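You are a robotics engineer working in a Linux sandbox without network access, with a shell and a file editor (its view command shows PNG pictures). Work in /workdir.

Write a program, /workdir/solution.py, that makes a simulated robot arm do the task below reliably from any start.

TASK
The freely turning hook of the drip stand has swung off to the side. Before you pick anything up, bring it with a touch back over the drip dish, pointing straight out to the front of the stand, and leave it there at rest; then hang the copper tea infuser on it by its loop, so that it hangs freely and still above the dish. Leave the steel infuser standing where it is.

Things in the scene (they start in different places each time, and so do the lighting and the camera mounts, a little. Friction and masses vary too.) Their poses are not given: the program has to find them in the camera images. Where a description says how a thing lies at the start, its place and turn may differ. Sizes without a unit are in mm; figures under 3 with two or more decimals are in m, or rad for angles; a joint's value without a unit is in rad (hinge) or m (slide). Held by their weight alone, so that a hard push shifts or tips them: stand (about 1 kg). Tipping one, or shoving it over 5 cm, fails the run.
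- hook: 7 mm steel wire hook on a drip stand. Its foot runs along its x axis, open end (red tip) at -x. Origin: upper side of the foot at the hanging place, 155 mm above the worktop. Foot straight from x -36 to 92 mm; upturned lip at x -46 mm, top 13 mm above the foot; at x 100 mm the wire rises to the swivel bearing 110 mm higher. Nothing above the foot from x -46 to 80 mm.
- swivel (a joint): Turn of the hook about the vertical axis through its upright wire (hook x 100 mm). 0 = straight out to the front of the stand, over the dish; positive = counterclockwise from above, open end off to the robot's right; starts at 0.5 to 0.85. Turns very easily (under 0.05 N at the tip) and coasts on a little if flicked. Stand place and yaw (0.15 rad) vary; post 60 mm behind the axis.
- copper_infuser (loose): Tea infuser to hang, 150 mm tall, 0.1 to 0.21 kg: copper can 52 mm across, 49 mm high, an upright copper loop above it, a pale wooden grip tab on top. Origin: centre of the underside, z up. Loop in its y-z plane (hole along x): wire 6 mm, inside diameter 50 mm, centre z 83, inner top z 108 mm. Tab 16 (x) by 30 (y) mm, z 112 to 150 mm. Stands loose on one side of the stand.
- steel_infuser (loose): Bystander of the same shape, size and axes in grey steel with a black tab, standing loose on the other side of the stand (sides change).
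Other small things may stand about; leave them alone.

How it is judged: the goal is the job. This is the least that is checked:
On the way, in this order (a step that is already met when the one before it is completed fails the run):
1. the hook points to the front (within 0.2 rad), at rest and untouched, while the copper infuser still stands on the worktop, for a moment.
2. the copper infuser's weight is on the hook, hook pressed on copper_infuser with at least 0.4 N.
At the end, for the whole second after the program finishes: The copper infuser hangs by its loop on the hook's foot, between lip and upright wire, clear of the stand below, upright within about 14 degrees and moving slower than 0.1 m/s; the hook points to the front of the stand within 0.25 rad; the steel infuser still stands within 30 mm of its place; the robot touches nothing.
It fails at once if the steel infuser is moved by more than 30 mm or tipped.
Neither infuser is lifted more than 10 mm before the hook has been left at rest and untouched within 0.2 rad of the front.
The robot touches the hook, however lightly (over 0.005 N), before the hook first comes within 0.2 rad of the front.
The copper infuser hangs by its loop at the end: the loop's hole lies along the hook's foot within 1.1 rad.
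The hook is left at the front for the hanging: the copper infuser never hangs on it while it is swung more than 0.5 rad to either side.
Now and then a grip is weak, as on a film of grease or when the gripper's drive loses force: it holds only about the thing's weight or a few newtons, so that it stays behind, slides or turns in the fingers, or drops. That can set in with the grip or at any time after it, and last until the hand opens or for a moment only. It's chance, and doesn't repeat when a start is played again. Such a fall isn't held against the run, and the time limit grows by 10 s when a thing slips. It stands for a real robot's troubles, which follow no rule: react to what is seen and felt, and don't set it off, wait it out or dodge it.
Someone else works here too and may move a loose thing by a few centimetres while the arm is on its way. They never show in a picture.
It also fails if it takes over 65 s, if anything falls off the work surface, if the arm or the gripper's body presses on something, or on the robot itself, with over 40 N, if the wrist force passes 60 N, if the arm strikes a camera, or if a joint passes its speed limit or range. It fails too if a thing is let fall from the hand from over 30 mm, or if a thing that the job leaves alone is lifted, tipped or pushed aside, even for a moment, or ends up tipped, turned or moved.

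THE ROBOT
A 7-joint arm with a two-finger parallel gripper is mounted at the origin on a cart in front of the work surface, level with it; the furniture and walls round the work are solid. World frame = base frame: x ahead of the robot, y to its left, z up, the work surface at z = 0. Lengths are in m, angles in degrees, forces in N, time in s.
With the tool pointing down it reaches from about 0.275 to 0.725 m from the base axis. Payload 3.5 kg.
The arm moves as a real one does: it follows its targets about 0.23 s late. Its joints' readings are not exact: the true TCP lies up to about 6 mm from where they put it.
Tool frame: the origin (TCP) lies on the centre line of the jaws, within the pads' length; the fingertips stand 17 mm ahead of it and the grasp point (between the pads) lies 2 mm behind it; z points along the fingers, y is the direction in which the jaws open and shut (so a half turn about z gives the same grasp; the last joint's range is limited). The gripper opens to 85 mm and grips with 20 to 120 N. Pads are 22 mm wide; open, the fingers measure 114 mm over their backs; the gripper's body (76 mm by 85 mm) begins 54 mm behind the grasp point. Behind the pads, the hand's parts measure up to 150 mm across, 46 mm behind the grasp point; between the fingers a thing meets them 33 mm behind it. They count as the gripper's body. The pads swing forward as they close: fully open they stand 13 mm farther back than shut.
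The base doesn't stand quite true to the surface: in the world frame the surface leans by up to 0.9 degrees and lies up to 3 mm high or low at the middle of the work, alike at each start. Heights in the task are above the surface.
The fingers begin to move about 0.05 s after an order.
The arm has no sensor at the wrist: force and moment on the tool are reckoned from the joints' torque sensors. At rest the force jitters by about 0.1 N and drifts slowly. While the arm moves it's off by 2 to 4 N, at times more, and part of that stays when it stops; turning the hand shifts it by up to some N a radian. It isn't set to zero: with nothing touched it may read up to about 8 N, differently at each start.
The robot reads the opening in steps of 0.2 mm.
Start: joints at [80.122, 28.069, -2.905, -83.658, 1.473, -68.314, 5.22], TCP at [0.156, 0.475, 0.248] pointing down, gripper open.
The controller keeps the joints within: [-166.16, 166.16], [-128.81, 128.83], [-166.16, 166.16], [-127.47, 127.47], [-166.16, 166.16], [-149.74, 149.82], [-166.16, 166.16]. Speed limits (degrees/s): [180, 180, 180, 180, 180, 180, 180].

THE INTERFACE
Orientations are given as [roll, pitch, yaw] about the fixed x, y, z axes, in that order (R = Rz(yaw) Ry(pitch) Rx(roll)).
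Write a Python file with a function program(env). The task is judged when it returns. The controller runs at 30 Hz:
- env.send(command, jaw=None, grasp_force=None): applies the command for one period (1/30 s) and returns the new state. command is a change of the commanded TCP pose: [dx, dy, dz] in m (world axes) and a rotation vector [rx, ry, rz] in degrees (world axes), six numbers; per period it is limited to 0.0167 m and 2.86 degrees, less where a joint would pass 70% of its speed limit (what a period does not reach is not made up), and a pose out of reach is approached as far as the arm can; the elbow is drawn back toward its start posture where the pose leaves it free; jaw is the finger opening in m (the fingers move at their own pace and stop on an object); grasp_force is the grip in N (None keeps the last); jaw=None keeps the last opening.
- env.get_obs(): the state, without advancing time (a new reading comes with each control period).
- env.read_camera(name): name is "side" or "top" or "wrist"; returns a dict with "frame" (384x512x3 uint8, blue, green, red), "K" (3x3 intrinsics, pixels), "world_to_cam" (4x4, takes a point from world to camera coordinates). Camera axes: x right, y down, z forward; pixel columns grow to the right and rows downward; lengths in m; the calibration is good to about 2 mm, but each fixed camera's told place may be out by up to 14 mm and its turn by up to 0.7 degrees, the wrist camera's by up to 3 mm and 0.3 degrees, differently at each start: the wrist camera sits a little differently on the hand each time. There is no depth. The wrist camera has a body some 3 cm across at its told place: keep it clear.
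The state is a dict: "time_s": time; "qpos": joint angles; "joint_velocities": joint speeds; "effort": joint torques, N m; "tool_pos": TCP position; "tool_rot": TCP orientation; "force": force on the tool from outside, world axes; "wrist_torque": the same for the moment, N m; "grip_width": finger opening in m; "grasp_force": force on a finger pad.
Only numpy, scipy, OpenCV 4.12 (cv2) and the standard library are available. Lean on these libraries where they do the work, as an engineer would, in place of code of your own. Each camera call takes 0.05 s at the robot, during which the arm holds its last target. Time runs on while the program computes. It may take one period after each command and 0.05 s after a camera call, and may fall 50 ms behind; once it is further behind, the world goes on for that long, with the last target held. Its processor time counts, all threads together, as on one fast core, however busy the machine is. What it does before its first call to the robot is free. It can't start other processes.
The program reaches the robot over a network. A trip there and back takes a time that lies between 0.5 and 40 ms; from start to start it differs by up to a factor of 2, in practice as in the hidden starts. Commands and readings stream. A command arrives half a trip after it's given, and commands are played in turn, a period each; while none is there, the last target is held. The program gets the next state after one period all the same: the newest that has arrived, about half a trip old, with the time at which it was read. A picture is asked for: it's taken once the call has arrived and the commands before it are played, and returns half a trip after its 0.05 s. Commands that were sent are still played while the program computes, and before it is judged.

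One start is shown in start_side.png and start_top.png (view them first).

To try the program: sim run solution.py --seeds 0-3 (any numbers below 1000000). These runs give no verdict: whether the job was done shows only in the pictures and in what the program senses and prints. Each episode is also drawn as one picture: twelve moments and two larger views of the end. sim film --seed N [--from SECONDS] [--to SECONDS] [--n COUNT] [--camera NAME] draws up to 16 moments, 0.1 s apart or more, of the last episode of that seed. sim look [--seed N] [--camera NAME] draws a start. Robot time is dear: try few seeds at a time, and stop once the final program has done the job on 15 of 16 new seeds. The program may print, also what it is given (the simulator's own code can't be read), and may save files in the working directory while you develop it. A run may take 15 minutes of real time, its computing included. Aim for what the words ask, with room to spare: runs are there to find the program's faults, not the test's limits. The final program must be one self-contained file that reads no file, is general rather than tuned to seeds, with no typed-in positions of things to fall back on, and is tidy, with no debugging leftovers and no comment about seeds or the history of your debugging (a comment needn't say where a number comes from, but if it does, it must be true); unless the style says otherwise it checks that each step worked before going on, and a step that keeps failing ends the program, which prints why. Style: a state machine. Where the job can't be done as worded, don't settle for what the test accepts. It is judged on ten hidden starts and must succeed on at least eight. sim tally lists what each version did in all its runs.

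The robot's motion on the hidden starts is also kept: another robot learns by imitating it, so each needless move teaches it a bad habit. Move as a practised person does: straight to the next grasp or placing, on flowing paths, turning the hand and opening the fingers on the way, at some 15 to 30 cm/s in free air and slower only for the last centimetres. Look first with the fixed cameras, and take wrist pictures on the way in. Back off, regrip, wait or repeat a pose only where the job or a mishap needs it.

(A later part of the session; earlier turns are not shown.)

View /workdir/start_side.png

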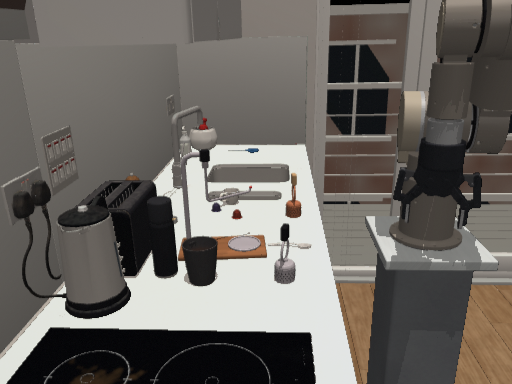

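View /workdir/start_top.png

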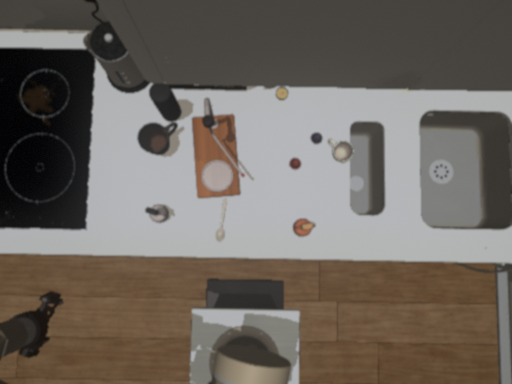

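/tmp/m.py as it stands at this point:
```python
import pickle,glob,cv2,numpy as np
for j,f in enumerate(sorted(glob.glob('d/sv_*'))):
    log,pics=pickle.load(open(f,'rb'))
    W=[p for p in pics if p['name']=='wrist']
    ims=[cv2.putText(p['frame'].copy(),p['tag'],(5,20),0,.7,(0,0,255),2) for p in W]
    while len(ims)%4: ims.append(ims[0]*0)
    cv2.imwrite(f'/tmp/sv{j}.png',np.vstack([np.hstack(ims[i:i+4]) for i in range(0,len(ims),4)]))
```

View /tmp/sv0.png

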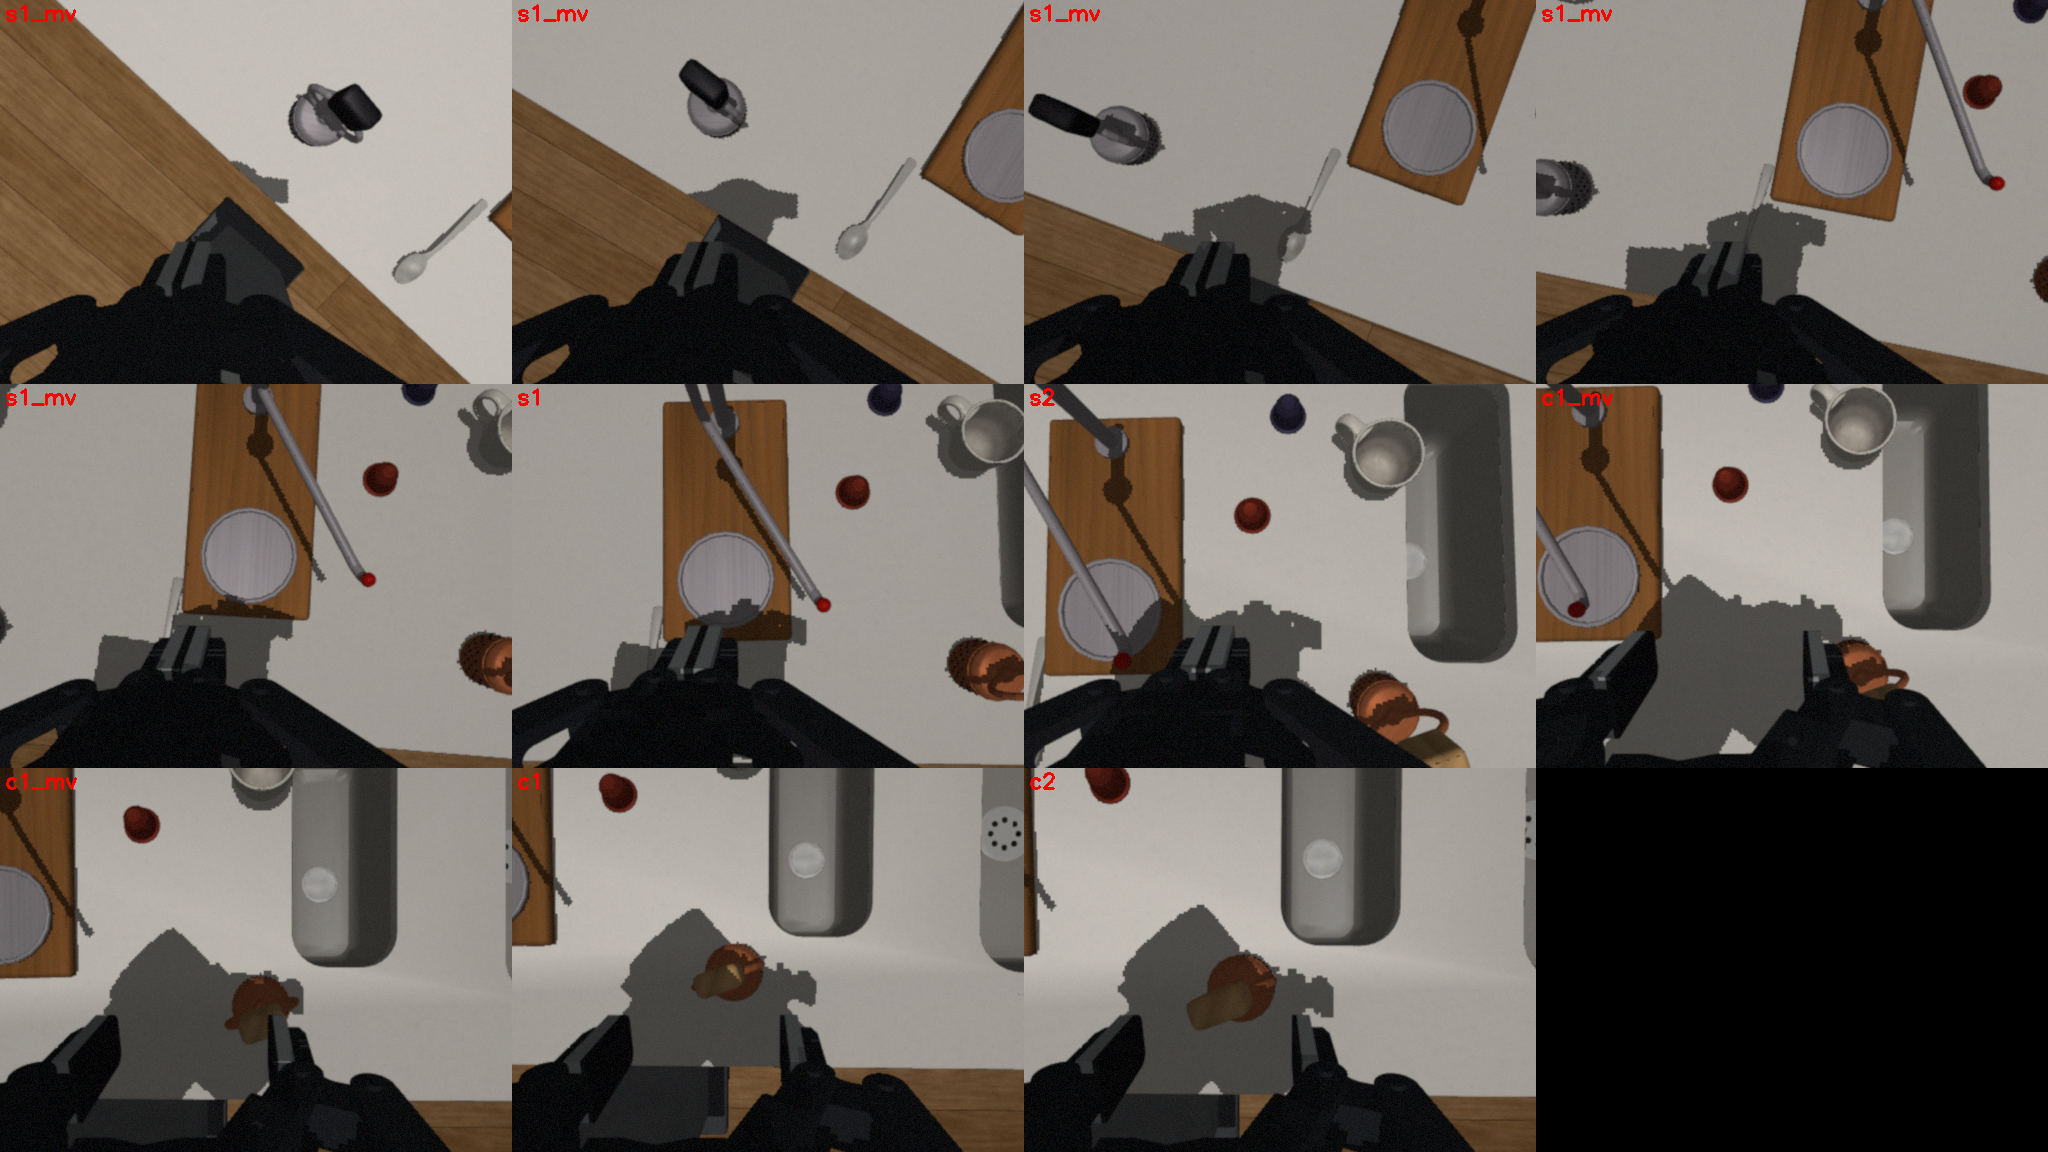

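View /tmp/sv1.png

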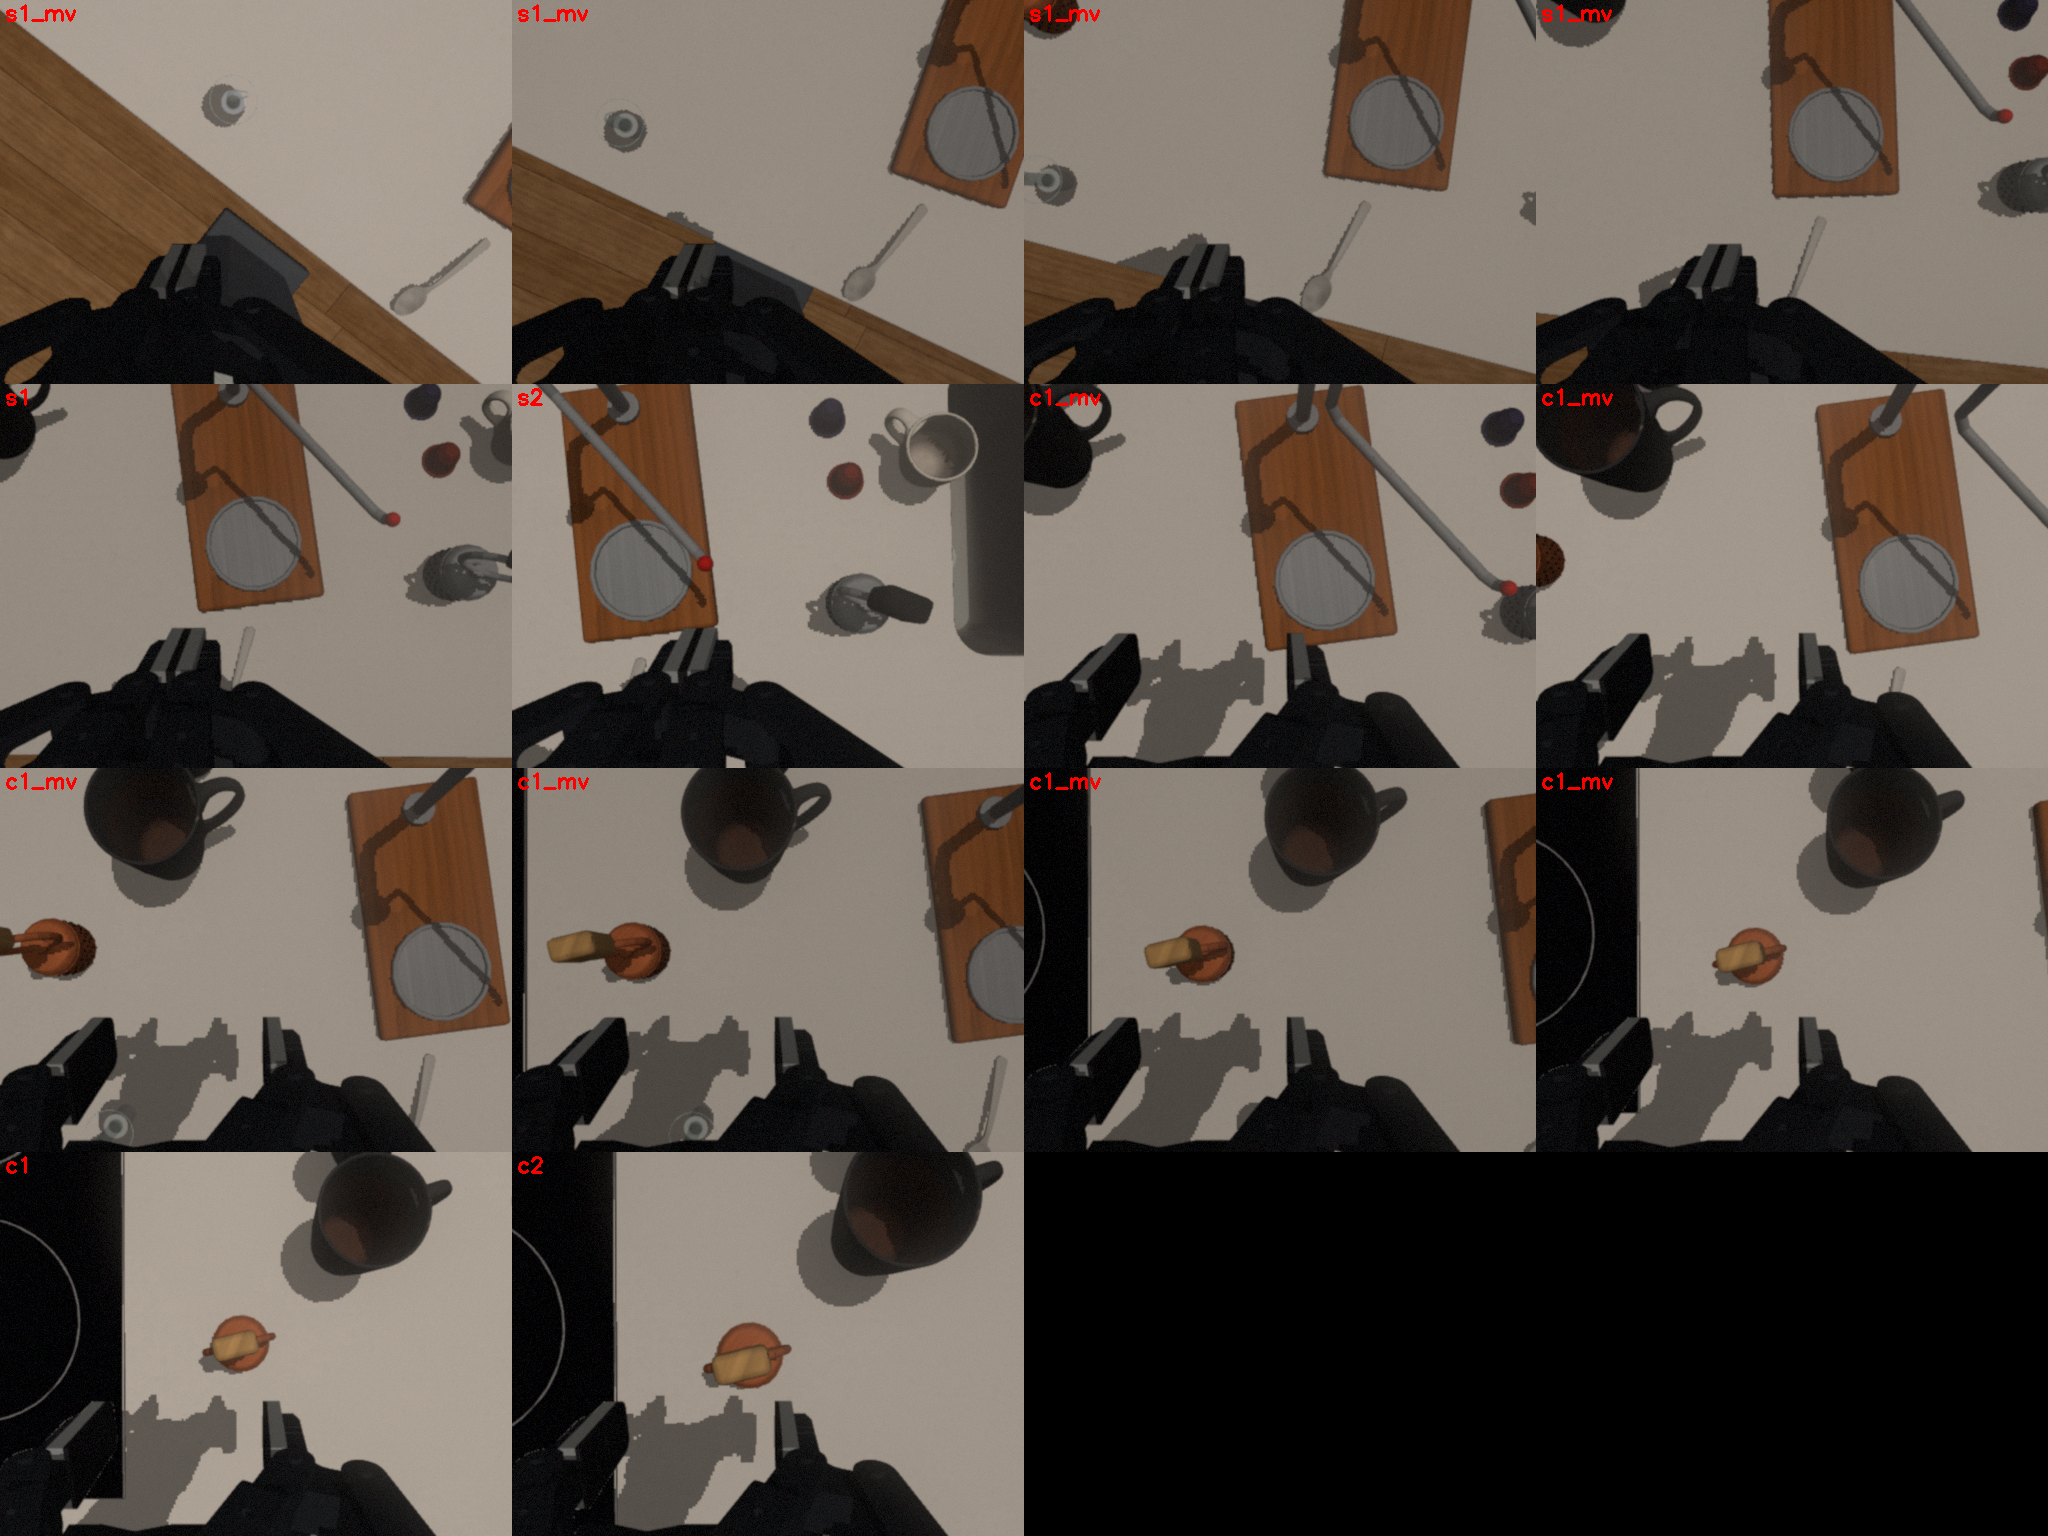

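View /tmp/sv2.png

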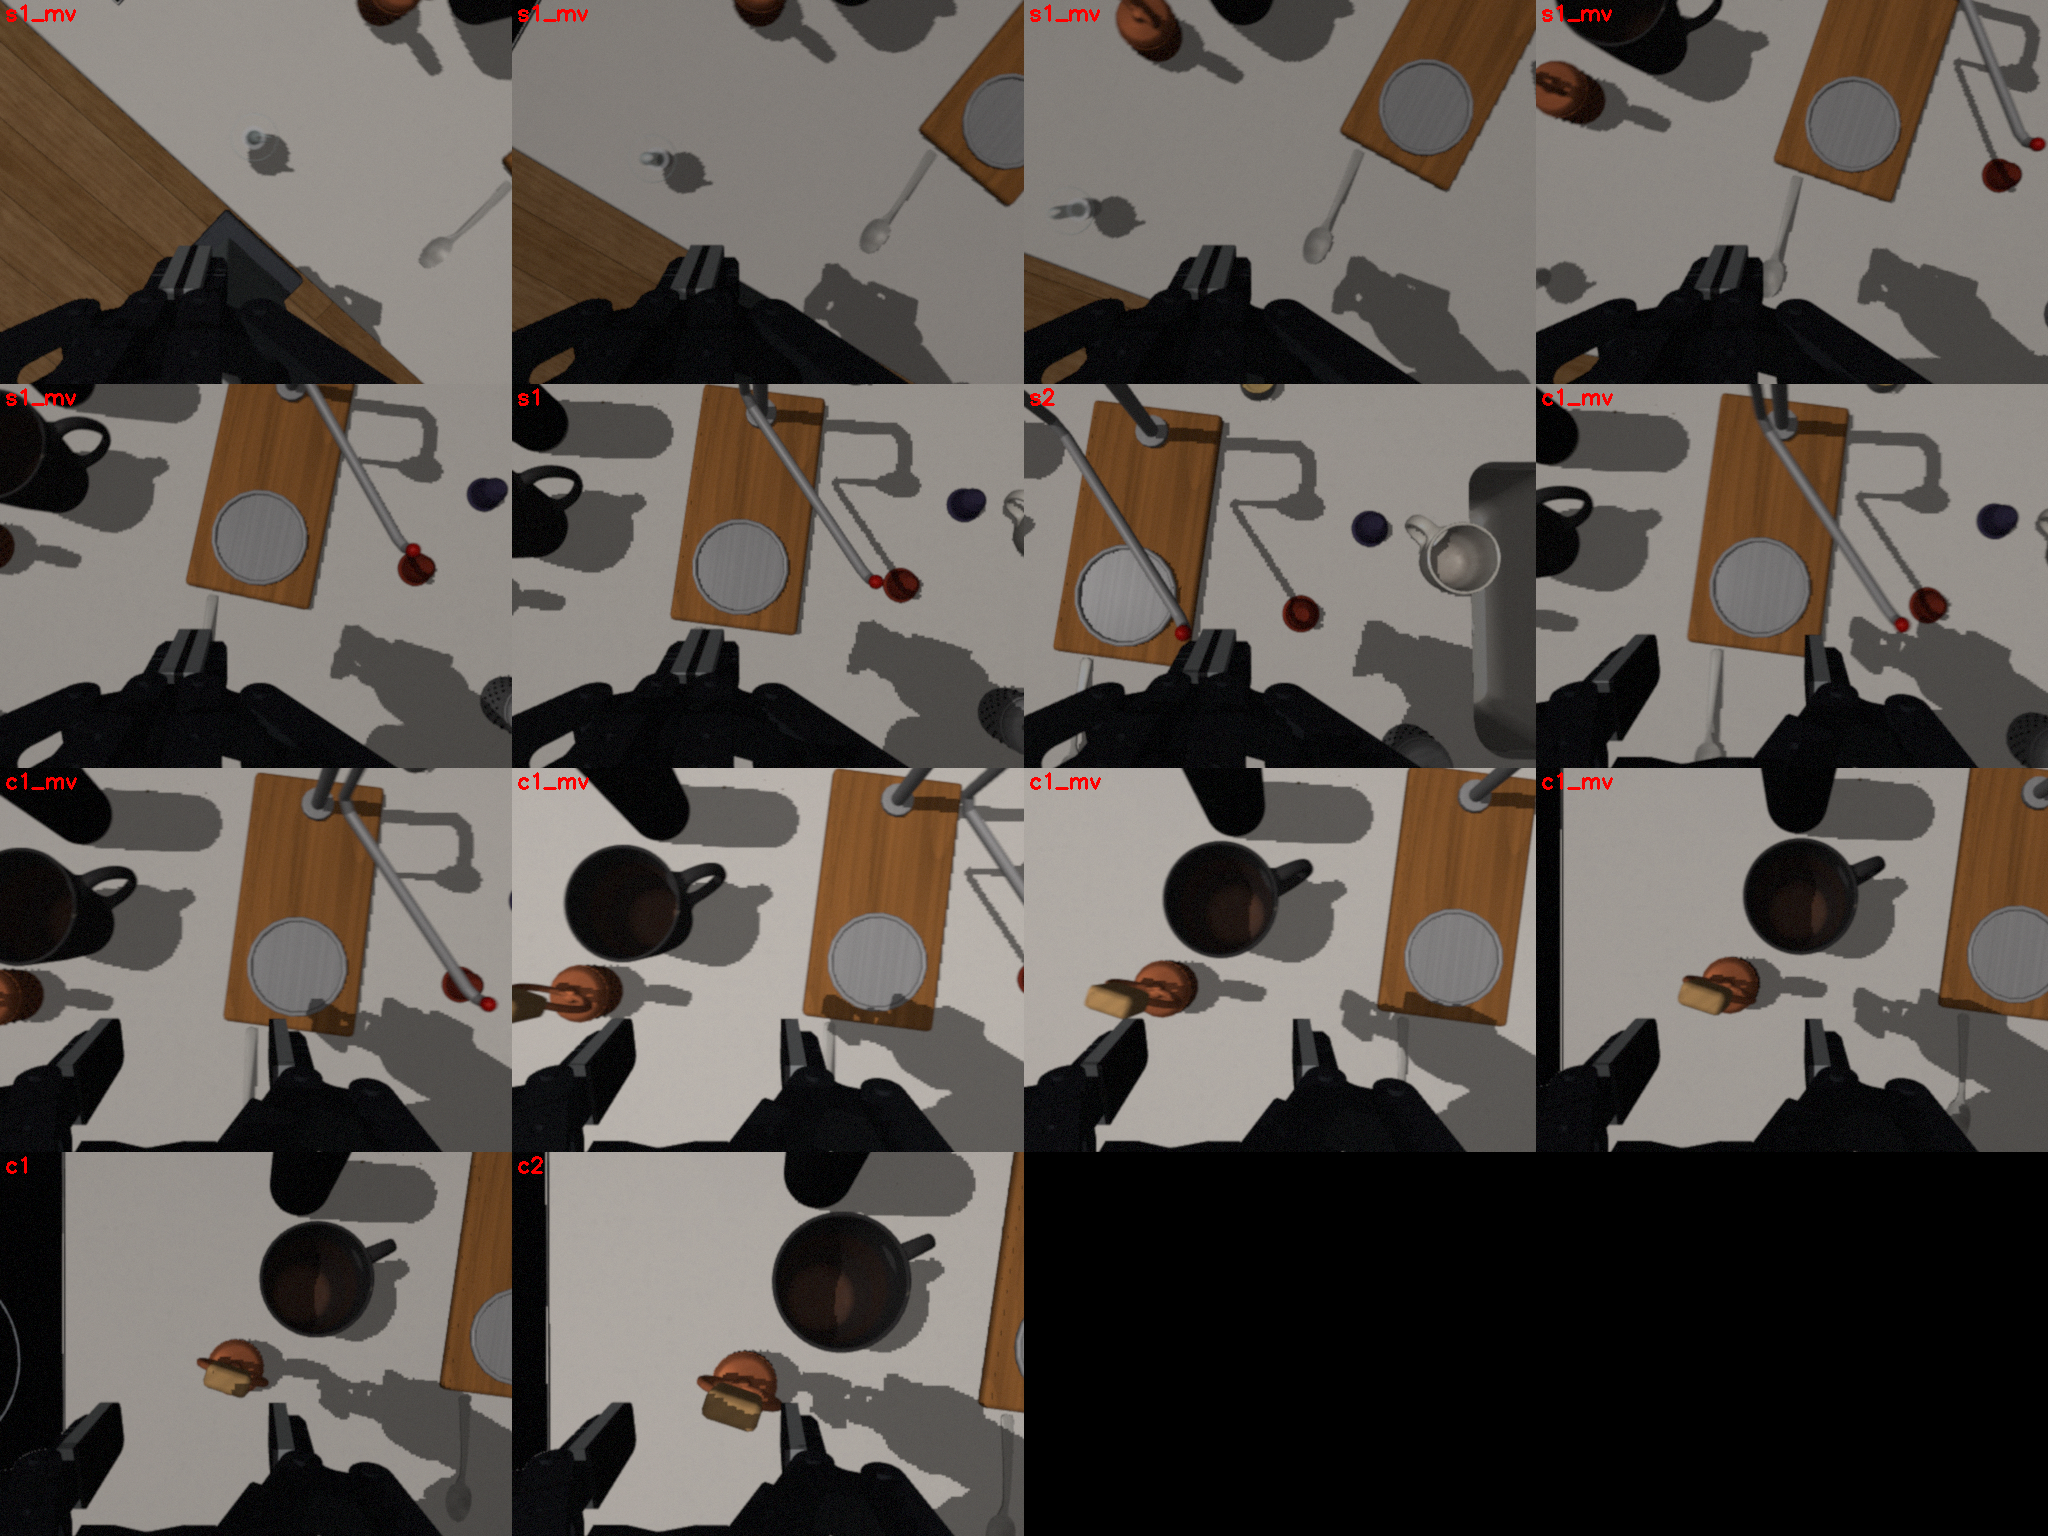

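```bash
cd /workdir; cat > /tmp/m.py <<'E'
import pickle,glob,cv2,numpy as np
from scipy.spatial.transform import Rotation as Ro
np.set_printoptions(precision=4,suppress=True,linewidth=160)
rows=[]
for j,f in enumerate(sorted(glob.glob('d/sv_*'))):
    log,pics=pickle.load(open(f,'rb'))
    P=np.array([l[0] for l in log]);Q=np.array([l[1]['tool_pos'] for l in log]);T=np.array([l[1]['time_s'] for l in log]);F=np.array([l[1]['force'] for l in log])
    if j==0:
        for i in range(len(log)-45,len(log)): print(round(T[i],3),P[i],(Q[i]-P[i])*1000,F[i])
    for p in pics:
        if p['name']=='wrist':
            o=p['obs'];M=np.eye(4);M[:3,:3]=Ro.from_euler('xyz',o['tool_rot'],degrees=True).as_matrix();M[:3,3]=o['tool_pos']
            i=np.searchsorted(T,o['time_s'])-1
            print(p['tag'],round(o['time_s'],3),np.linalg.inv(p['world_to_cam']@M)[:3,3],(o['tool_pos']-P[i])*1000,o['tool_rot'],o['qpos'].round())
    r=[]
    for p in pics:
        if p['tag'] in('s1','c2') and p['name']=='wrist':
            im=cv2.GaussianBlur(p['frame'],(0,0),.8).astype(np.float32)
            b,g,rr=cv2.split(im)
            s=(rr-b)/(rr+8); h=(g-b)/np.maximum(rr-b,4)
            r+= [cv2.applyColorMap(np.clip(s*255,0,255).astype(np.uint8),cv2.COLORMAP_TURBO),cv2.applyColorMap(np.clip(h*255*(s>.3),0,255).astype(np.uint8),cv2.COLORMAP_TURBO)]
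    rows.append(np.hstack(r))
bar=cv2.applyColorMap(np.tile((np.arange(2048)//8).astype(np.uint8),(20,1)),cv2.COLORMAP_TURBO)
for k in range(10): cv2.putText(bar,str(k/10),(int(k*204.8),15),0,.5,(255,255,255))
cv2.imwrite('/tmp/a.png',np.vstack(rows+[bar]))
E
python3 /tmp/m.py
```

View /tmp/a.png

```text
6.4 [ 0.3798 -0.2889  0.24  ] [2.7378 2.9626 3.903 ] [ 2.88   -0.9176  0.8456]
6.433 [ 0.3798 -0.2889  0.24  ] [2.4087 2.4872 3.9348] [ 2.8262 -1.2773  1.3393]
6.467 [ 0.3798 -0.2889  0.24  ] [2.1732 2.1476 3.9524] [ 3.1021 -0.7582  1.404 ]
6.5 [ 0.3798 -0.2889  0.24  ] [2.     1.8945 3.9307] [ 2.9563 -0.6664  1.4627]
6.533 [ 0.3798 -0.2889  0.24  ] [1.8483 1.6983 3.8395] [ 2.7856 -0.5125  1.937 ]
6.567 [ 0.3798 -0.2889  0.24  ] [1.7167 1.5512 3.7115] [ 2.73   -0.3832  1.9092]
6.6 [ 0.3798 -0.2889  0.24  ] [1.6526 1.3998 3.6167] [ 2.9034 -0.2744  1.9973]
6.633 [ 0.3798 -0.2889  0.24  ] [1.6552 1.2274 3.5633] [ 3.0633 -0.003   2.1322]
6.667 [ 0.3798 -0.2889  0.24  ] [1.6658 1.0696 3.493 ] [ 2.9549 -0.2734  2.4937]
6.7 [ 0.3798 -0.2889  0.24  ] [1.6781 0.9235 3.4059] [ 2.7744 -0.2421  2.394 ]
6.733 [ 0.3798 -0.2889  0.24  ] [1.7091 0.7928 3.341 ] [ 2.7748 -0.1223  2.259 ]
6.767 [ 0.3798 -0.2889  0.24  ] [1.7614 0.6705 3.4008] [ 2.7826 -0.1892  2.173 ]
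6.85 [ 0.3799 -0.2889  0.2394] [1.9123 0.2577 4.696 ] [ 1.7932 -0.463   1.7104]
6.883 [ 0.3803 -0.2889  0.2376] [1.6191 0.1359 6.7246] [ 2.0749 -0.4675  1.7126]
6.917 [ 0.3808 -0.2889  0.2348] [1.0167 0.1326 9.6088] [ 2.     -0.4372  1.6775]
6.95 [ 0.3816 -0.2889  0.2312] [ 0.1174  0.272  13.0979] [ 1.7396 -0.6408  1.6642]
6.983 [ 0.3824 -0.2889  0.227 ] [-0.8606  0.3897 16.9601] [ 1.7746 -0.7215  2.1122]
7.017 [ 0.3833 -0.2889  0.2224] [-1.6858  0.3247 21.0045] [ 1.4027 -1.1415  2.227 ]
7.05 [ 0.3843 -0.2889  0.2175] [-2.3401  0.026  25.1517] [ 1.5514 -1.3932  2.4185]
7.083 [ 0.3853 -0.2889  0.2125] [-2.8555 -0.4687 28.9309] [ 1.4205 -1.9744  3.4961]
7.117 [ 0.3863 -0.2889  0.2076] [-3.3422 -0.8607 31.6357] [ 1.7252 -2.9548  2.7512]
7.15 [ 0.3872 -0.2889  0.203 ] [-3.6752 -0.8383 33.055 ] [ 2.0114 -2.1359  2.0006]
7.183 [ 0.388  -0.2889  0.1988] [-3.7848 -0.5605 33.3536] [ 1.9483 -1.55    2.4842]
7.217 [ 0.3888 -0.2889  0.1952] [-3.7107 -0.2327 32.5991] [ 3.2313 -1.3798  1.4289]
7.25 [ 0.3893 -0.2889  0.1924] [-3.5304  0.048  30.7535] [ 2.5834 -2.5811  2.0402]
7.283 [ 0.3897 -0.2889  0.1906] [-3.227   0.2549 27.8699] [ 1.7439 -2.7294  1.2122]
7.317 [ 0.3898 -0.2889  0.19  ] [-2.7071  0.4021 24.0289] [ 0.995  -1.7997  0.3353]
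7.35 [ 0.3898 -0.2889  0.19  ] [-2.0523  0.5187 19.8866] [ 1.5316 -2.1364  0.51  ]
7.383 [ 0.3898 -0.2889  0.19  ] [-1.4493  0.6402 16.1496] [ 1.2654 -2.2858  0.9573]
7.417 [ 0.3898 -0.2889  0.19  ] [-0.9713  0.7563 12.9485] [ 1.3984 -1.7683  0.3896]
7.45 [ 0.3898 -0.2889  0.19  ] [-0.5983  0.8211 10.439 ] [ 0.507  -1.8094  0.07  ]
7.483 [ 0.3898 -0.2889  0.19  ] [-0.2702  0.7876  8.6508] [ 1.0865 -2.2495 -0.4218]
7.517 [ 0.3898 -0.2889  0.19  ] [0.043  0.6627 7.4573] [ 1.5492 -2.1362 -0.1823]
7.55 [ 0.3898 -0.2889  0.19  ] [0.3444 0.4977 6.6946] [ 1.8682 -2.2072  0.2845]
7.583 [ 0.3898 -0.2889  0.19  ] [0.6238 0.33   6.225 ] [ 2.075  -2.7353  0.7707]
7.617 [ 0.3898 -0.2889  0.19  ] [0.8604 0.2007 5.9256] [ 1.9882 -2.3807  0.9308]
7.65 [ 0.3898 -0.2889  0.19  ] [1.0497 0.1322 5.7074] [ 2.2956 -2.3677  1.1054]
7.683 [ 0.3898 -0.2889  0.19  ] [1.1985 0.1307 5.5207] [ 2.14   -1.9024  1.4408]
7.717 [ 0.3898 -0.2889  0.19  ] [1.3113 0.1794 5.3333] [ 2.1725 -2.0789  1.3847]
7.75 [ 0.3898 -0.2889  0.19  ] [1.3973 0.2601 5.138 ] [ 2.1311 -2.0608  1.171 ]
7.783 [ 0.3898 -0.2889  0.19  ] [1.4589 0.3595 4.943 ] [ 2.0274 -1.9977  0.9218]
7.817 [ 0.3898 -0.2889  0.19  ] [1.5131 0.4579 4.7716] [ 2.1785 -2.0348  1.1094]
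7.85 [ 0.3898 -0.2889  0.19  ] [1.5665 0.5547 4.6172] [ 2.1681 -2.1209  1.1742]
7.883 [ 0.3898 -0.2889  0.19  ] [1.6147 0.6531 4.4661] [ 2.2933 -2.1175  1.0316]
7.917 [ 0.3898 -0.2889  0.19  ] [1.6258 0.7274 4.3134] [ 2.3138 -2.288   0.9562]
s1_mv 1.65 [ 0.0768  0.0093 -0.126 ] [-23.1049  47.2079   5.8199] [176.9353  -8.8547  41.448 ] [  77.   14.  -24. -110.    1.  -49.   12.]
s1_mv 2.008 [ 0.0743  0.0072 -0.1266] [-20.0446  42.974    5.4693] [176.832  -12.2802  30.2907] [  69.   12.  -30. -114.    1.  -44.   10.]
s1_mv 2.358 [ 0.0725  0.0115 -0.1274] [-20.1714  39.968    5.1837] [177.5616 -15.2541  20.0306] [  58.   12.  -33. -115.    4.  -40.    5.]
s1_mv 2.708 [ 0.0701  0.0146 -0.1272] [-16.4762  30.5157   5.2329] [178.4459 -17.7724  10.7049] [  44.   14.  -32. -113.    8.  -37.   -3.]
s1_mv 3.058 [ 0.07    0.0185 -0.1271] [-10.3291  18.177    5.1678] [179.372  -19.5376   3.82  ] [  32.   16.  -30. -111.   12.  -36.   -7.]
s1 3.942 [ 0.0721  0.0253 -0.1264] [1.7575 0.599  4.3021] [179.988  -20.4926  -0.0483] [  25.   17.  -27. -109.   13.  -36.   -9.]
s2 5.192 [ 0.0718  0.0252 -0.1265] [1.4645 1.2944 3.6502] [-179.9737  -20.4286   -0.0026] [  -6.   22.  -15. -102.   19.  -39.  -32.]
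c1_mv 5.817 [ 0.0772  0.015  -0.1229] [27.7532 38.5732 -3.0749] [-179.9955  -18.5194   -0.0428] [ -14.   21.  -14. -101.   19.  -43.  -38.]
c1_mv 6.1 [ 0.0765  0.0166 -0.1229] [19.1428 25.718   0.3035] [179.9544 -16.6269  -0.2254] [-23.  21. -14. -98.  19. -49. -45.]
c1 6.817 [ 0.0717  0.0252 -0.126 ] [1.9342 0.4168 3.7765] [179.9808 -15.4339   0.0191] [-28.  21. -12. -96.  18. -52. -49.]
c2 7.967 [ 0.072   0.0254 -0.1266] [1.5166 0.6697 4.1158] [-179.9611  -15.502    -0.1039] [ -30.   25.   -9. -100.   19.  -44.  -50.]
s1_mv 1.65 [ 0.0752  0.0088 -0.1263] [-25.0192  46.1272   5.7033] [176.8765 -10.2937  36.6656] [  76.   15.  -25. -110.    1.  -48.   15.]
s1_mv 2.008 [ 0.0722  0.0104 -0.1268] [-20.821   39.9964   5.4426] [177.1446 -14.0006  24.455 ] [  69.   14.  -31. -113.    1.  -42.   15.]
s1_mv 2.358 [ 0.071   0.0132 -0.1276] [-18.9871  33.8202   5.1453] [178.1563 -16.9389  13.8996] [  58.   15.  -33. -114.    4.  -38.   11.]
s1_mv 2.708 [ 0.0697  0.0175 -0.1272] [-12.6133  20.5778   5.2167] [179.1987 -19.1565   5.3156] [  47.   16.  -32. -112.    7.  -35.    7.]
s1 3.625 [ 0.072   0.0253 -0.1263] [2.0349 0.8228 4.3923] [179.9849 -20.5117  -0.0366] [  39.   17.  -30. -111.    8.  -34.    6.]
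s2 4.875 [ 0.0718  0.0254 -0.1265] [1.3541 1.3588 3.8624] [-179.948   -20.46     -0.0625] [   6.   20.  -18. -107.   16.  -35.  -21.]
c1_mv 6.2 [ 0.0701  0.0397 -0.1265] [ -3.2724 -49.4814   1.9217] [-179.8258  -18.5256   -0.0306] [  37.   23.  -22. -104.    5.  -37.   14.]
c1_mv 6.483 [ 0.0701  0.0382 -0.1263] [ -3.2966 -49.417    2.2737] [-179.9326  -17.7984   -0.1703] [ 45.  27. -22. -99.   3. -40.  24.]
c1_mv 6.767 [ 0.0703  0.038  -0.1264] [ -3.108  -45.7358   2.0535] [-179.989   -17.0637   -0.1084] [ 50.  30. -21. -92.   1. -45.  32.]
c1_mv 7.05 [ 0.0705  0.0365 -0.1263] [ -2.6883 -38.5456   1.8452] [179.9524 -16.3979  -0.0552] [ 52.  34. -18. -85.  -0. -49.  39.]
c1_mv 7.333 [ 0.0709  0.0339 -0.1264] [ -1.9981 -27.6527   1.682 ] [179.9109 -15.85    -0.0137] [ 54.  37. -15. -78.  -2. -54.  43.]
c1_mv 7.617 [ 0.0711  0.0303 -0.1261] [ -0.6564 -13.0878   2.2036] [179.8993 -15.5073  -0.0008] [ 54.  39. -13. -73.  -3. -57.  46.]
c1 8.342 [ 0.0718  0.0253 -0.1261] [1.8267 0.9319 4.4766] [-179.9743  -15.5255   -0.0694] [ 53.  40. -11. -71.  -5. -59.  48.]
c2 9.492 [ 0.0719  0.0254 -0.1267] [1.1352 0.2763 3.5092] [179.9276 -15.4238  -0.0497] [ 52.  43.  -9. -75.  -6. -52.  49.]
s1_mv 1.65 [ 0.0742  0.0091 -0.1265] [-30.1553  40.7882   5.5146] [176.8098  -8.8069  41.3461] [  70.   19.  -21. -103.    3.  -51.    8.]
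s1_mv 2.008 [ 0.0714  0.0101 -0.1268] [-27.4987  37.5184   6.5921] [176.9504 -12.4077  30.0508] [  61.   19.  -25. -105.    4.  -46.    6.]
s1_mv 2.358 [ 0.0693  0.0123 -0.1274] [-27.4369  34.2046   5.3973] [177.5076 -15.2221  19.8204] [  50.   21.  -26. -104.    7.  -43.    3.]
s1_mv 2.708 [ 0.0684  0.0153 -0.1277] [-21.9492  25.4609   5.6763] [178.389  -17.772   10.5315] [  39.   23.  -25. -101.    9.  -41.    1.]
s1_mv 3.058 [ 0.069   0.0191 -0.1275] [-13.7575  14.4669   5.455 ] [179.3402 -19.5194   3.6696] [ 31.  25. -24. -99.  11. -39.   0.]
s1 3.942 [ 0.0721  0.0253 -0.1264] [1.6325 0.6374 4.2368] [179.9941 -20.4853  -0.0569] [ 26.  26. -21. -97.  10. -39.   2.]
s2 5.192 [ 0.0718  0.0252 -0.1265] [1.4608 1.302  3.9284] [-179.9912  -20.4539    0.0102] [  2.  28. -12. -93.  13. -40. -15.]
c1_mv 6.283 [ 0.0715  0.0393 -0.1259] [  2.3572 -48.252    2.1405] [-179.8554  -18.8901   -0.0738] [ 21.  28. -15. -94.   6. -40.   5.]
c1_mv 6.567 [ 0.0716  0.0388 -0.1259] [  2.1678 -48.0195   2.0929] [-179.8529  -18.0034   -0.0673] [ 30.  30. -16. -91.   4. -43.  15.]
c1_mv 6.85 [ 0.0716  0.0384 -0.1259] [  2.1571 -46.0214   2.5347] [-179.9427  -17.1839   -0.137 ] [ 37.  32. -15. -87.   1. -46.  24.]
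c1_mv 7.133 [ 0.0717  0.0364 -0.126 ] [  1.7696 -37.0181   2.6072] [-179.9722  -16.4123   -0.0712] [ 42.  35. -14. -81.  -1. -50.  31.]
c1_mv 7.425 [ 0.0715  0.0343 -0.126 ] [  1.4934 -21.5312   3.0857] [179.9892 -15.8096  -0.0303] [ 44.  37. -12. -76.  -2. -54.  37.]
c1 8.242 [ 0.0715  0.0255 -0.1258] [1.7801 1.0835 4.0847] [179.9954 -15.5073  -0.0373] [ 45.  38. -10. -73.  -4. -57.  40.]
c2 9.392 [ 0.0719  0.0254 -0.1266] [1.2011 0.3613 3.9381] [179.9628 -15.4453  -0.0593] [ 44.  42.  -8. -76.  -5. -50.  41.]
```

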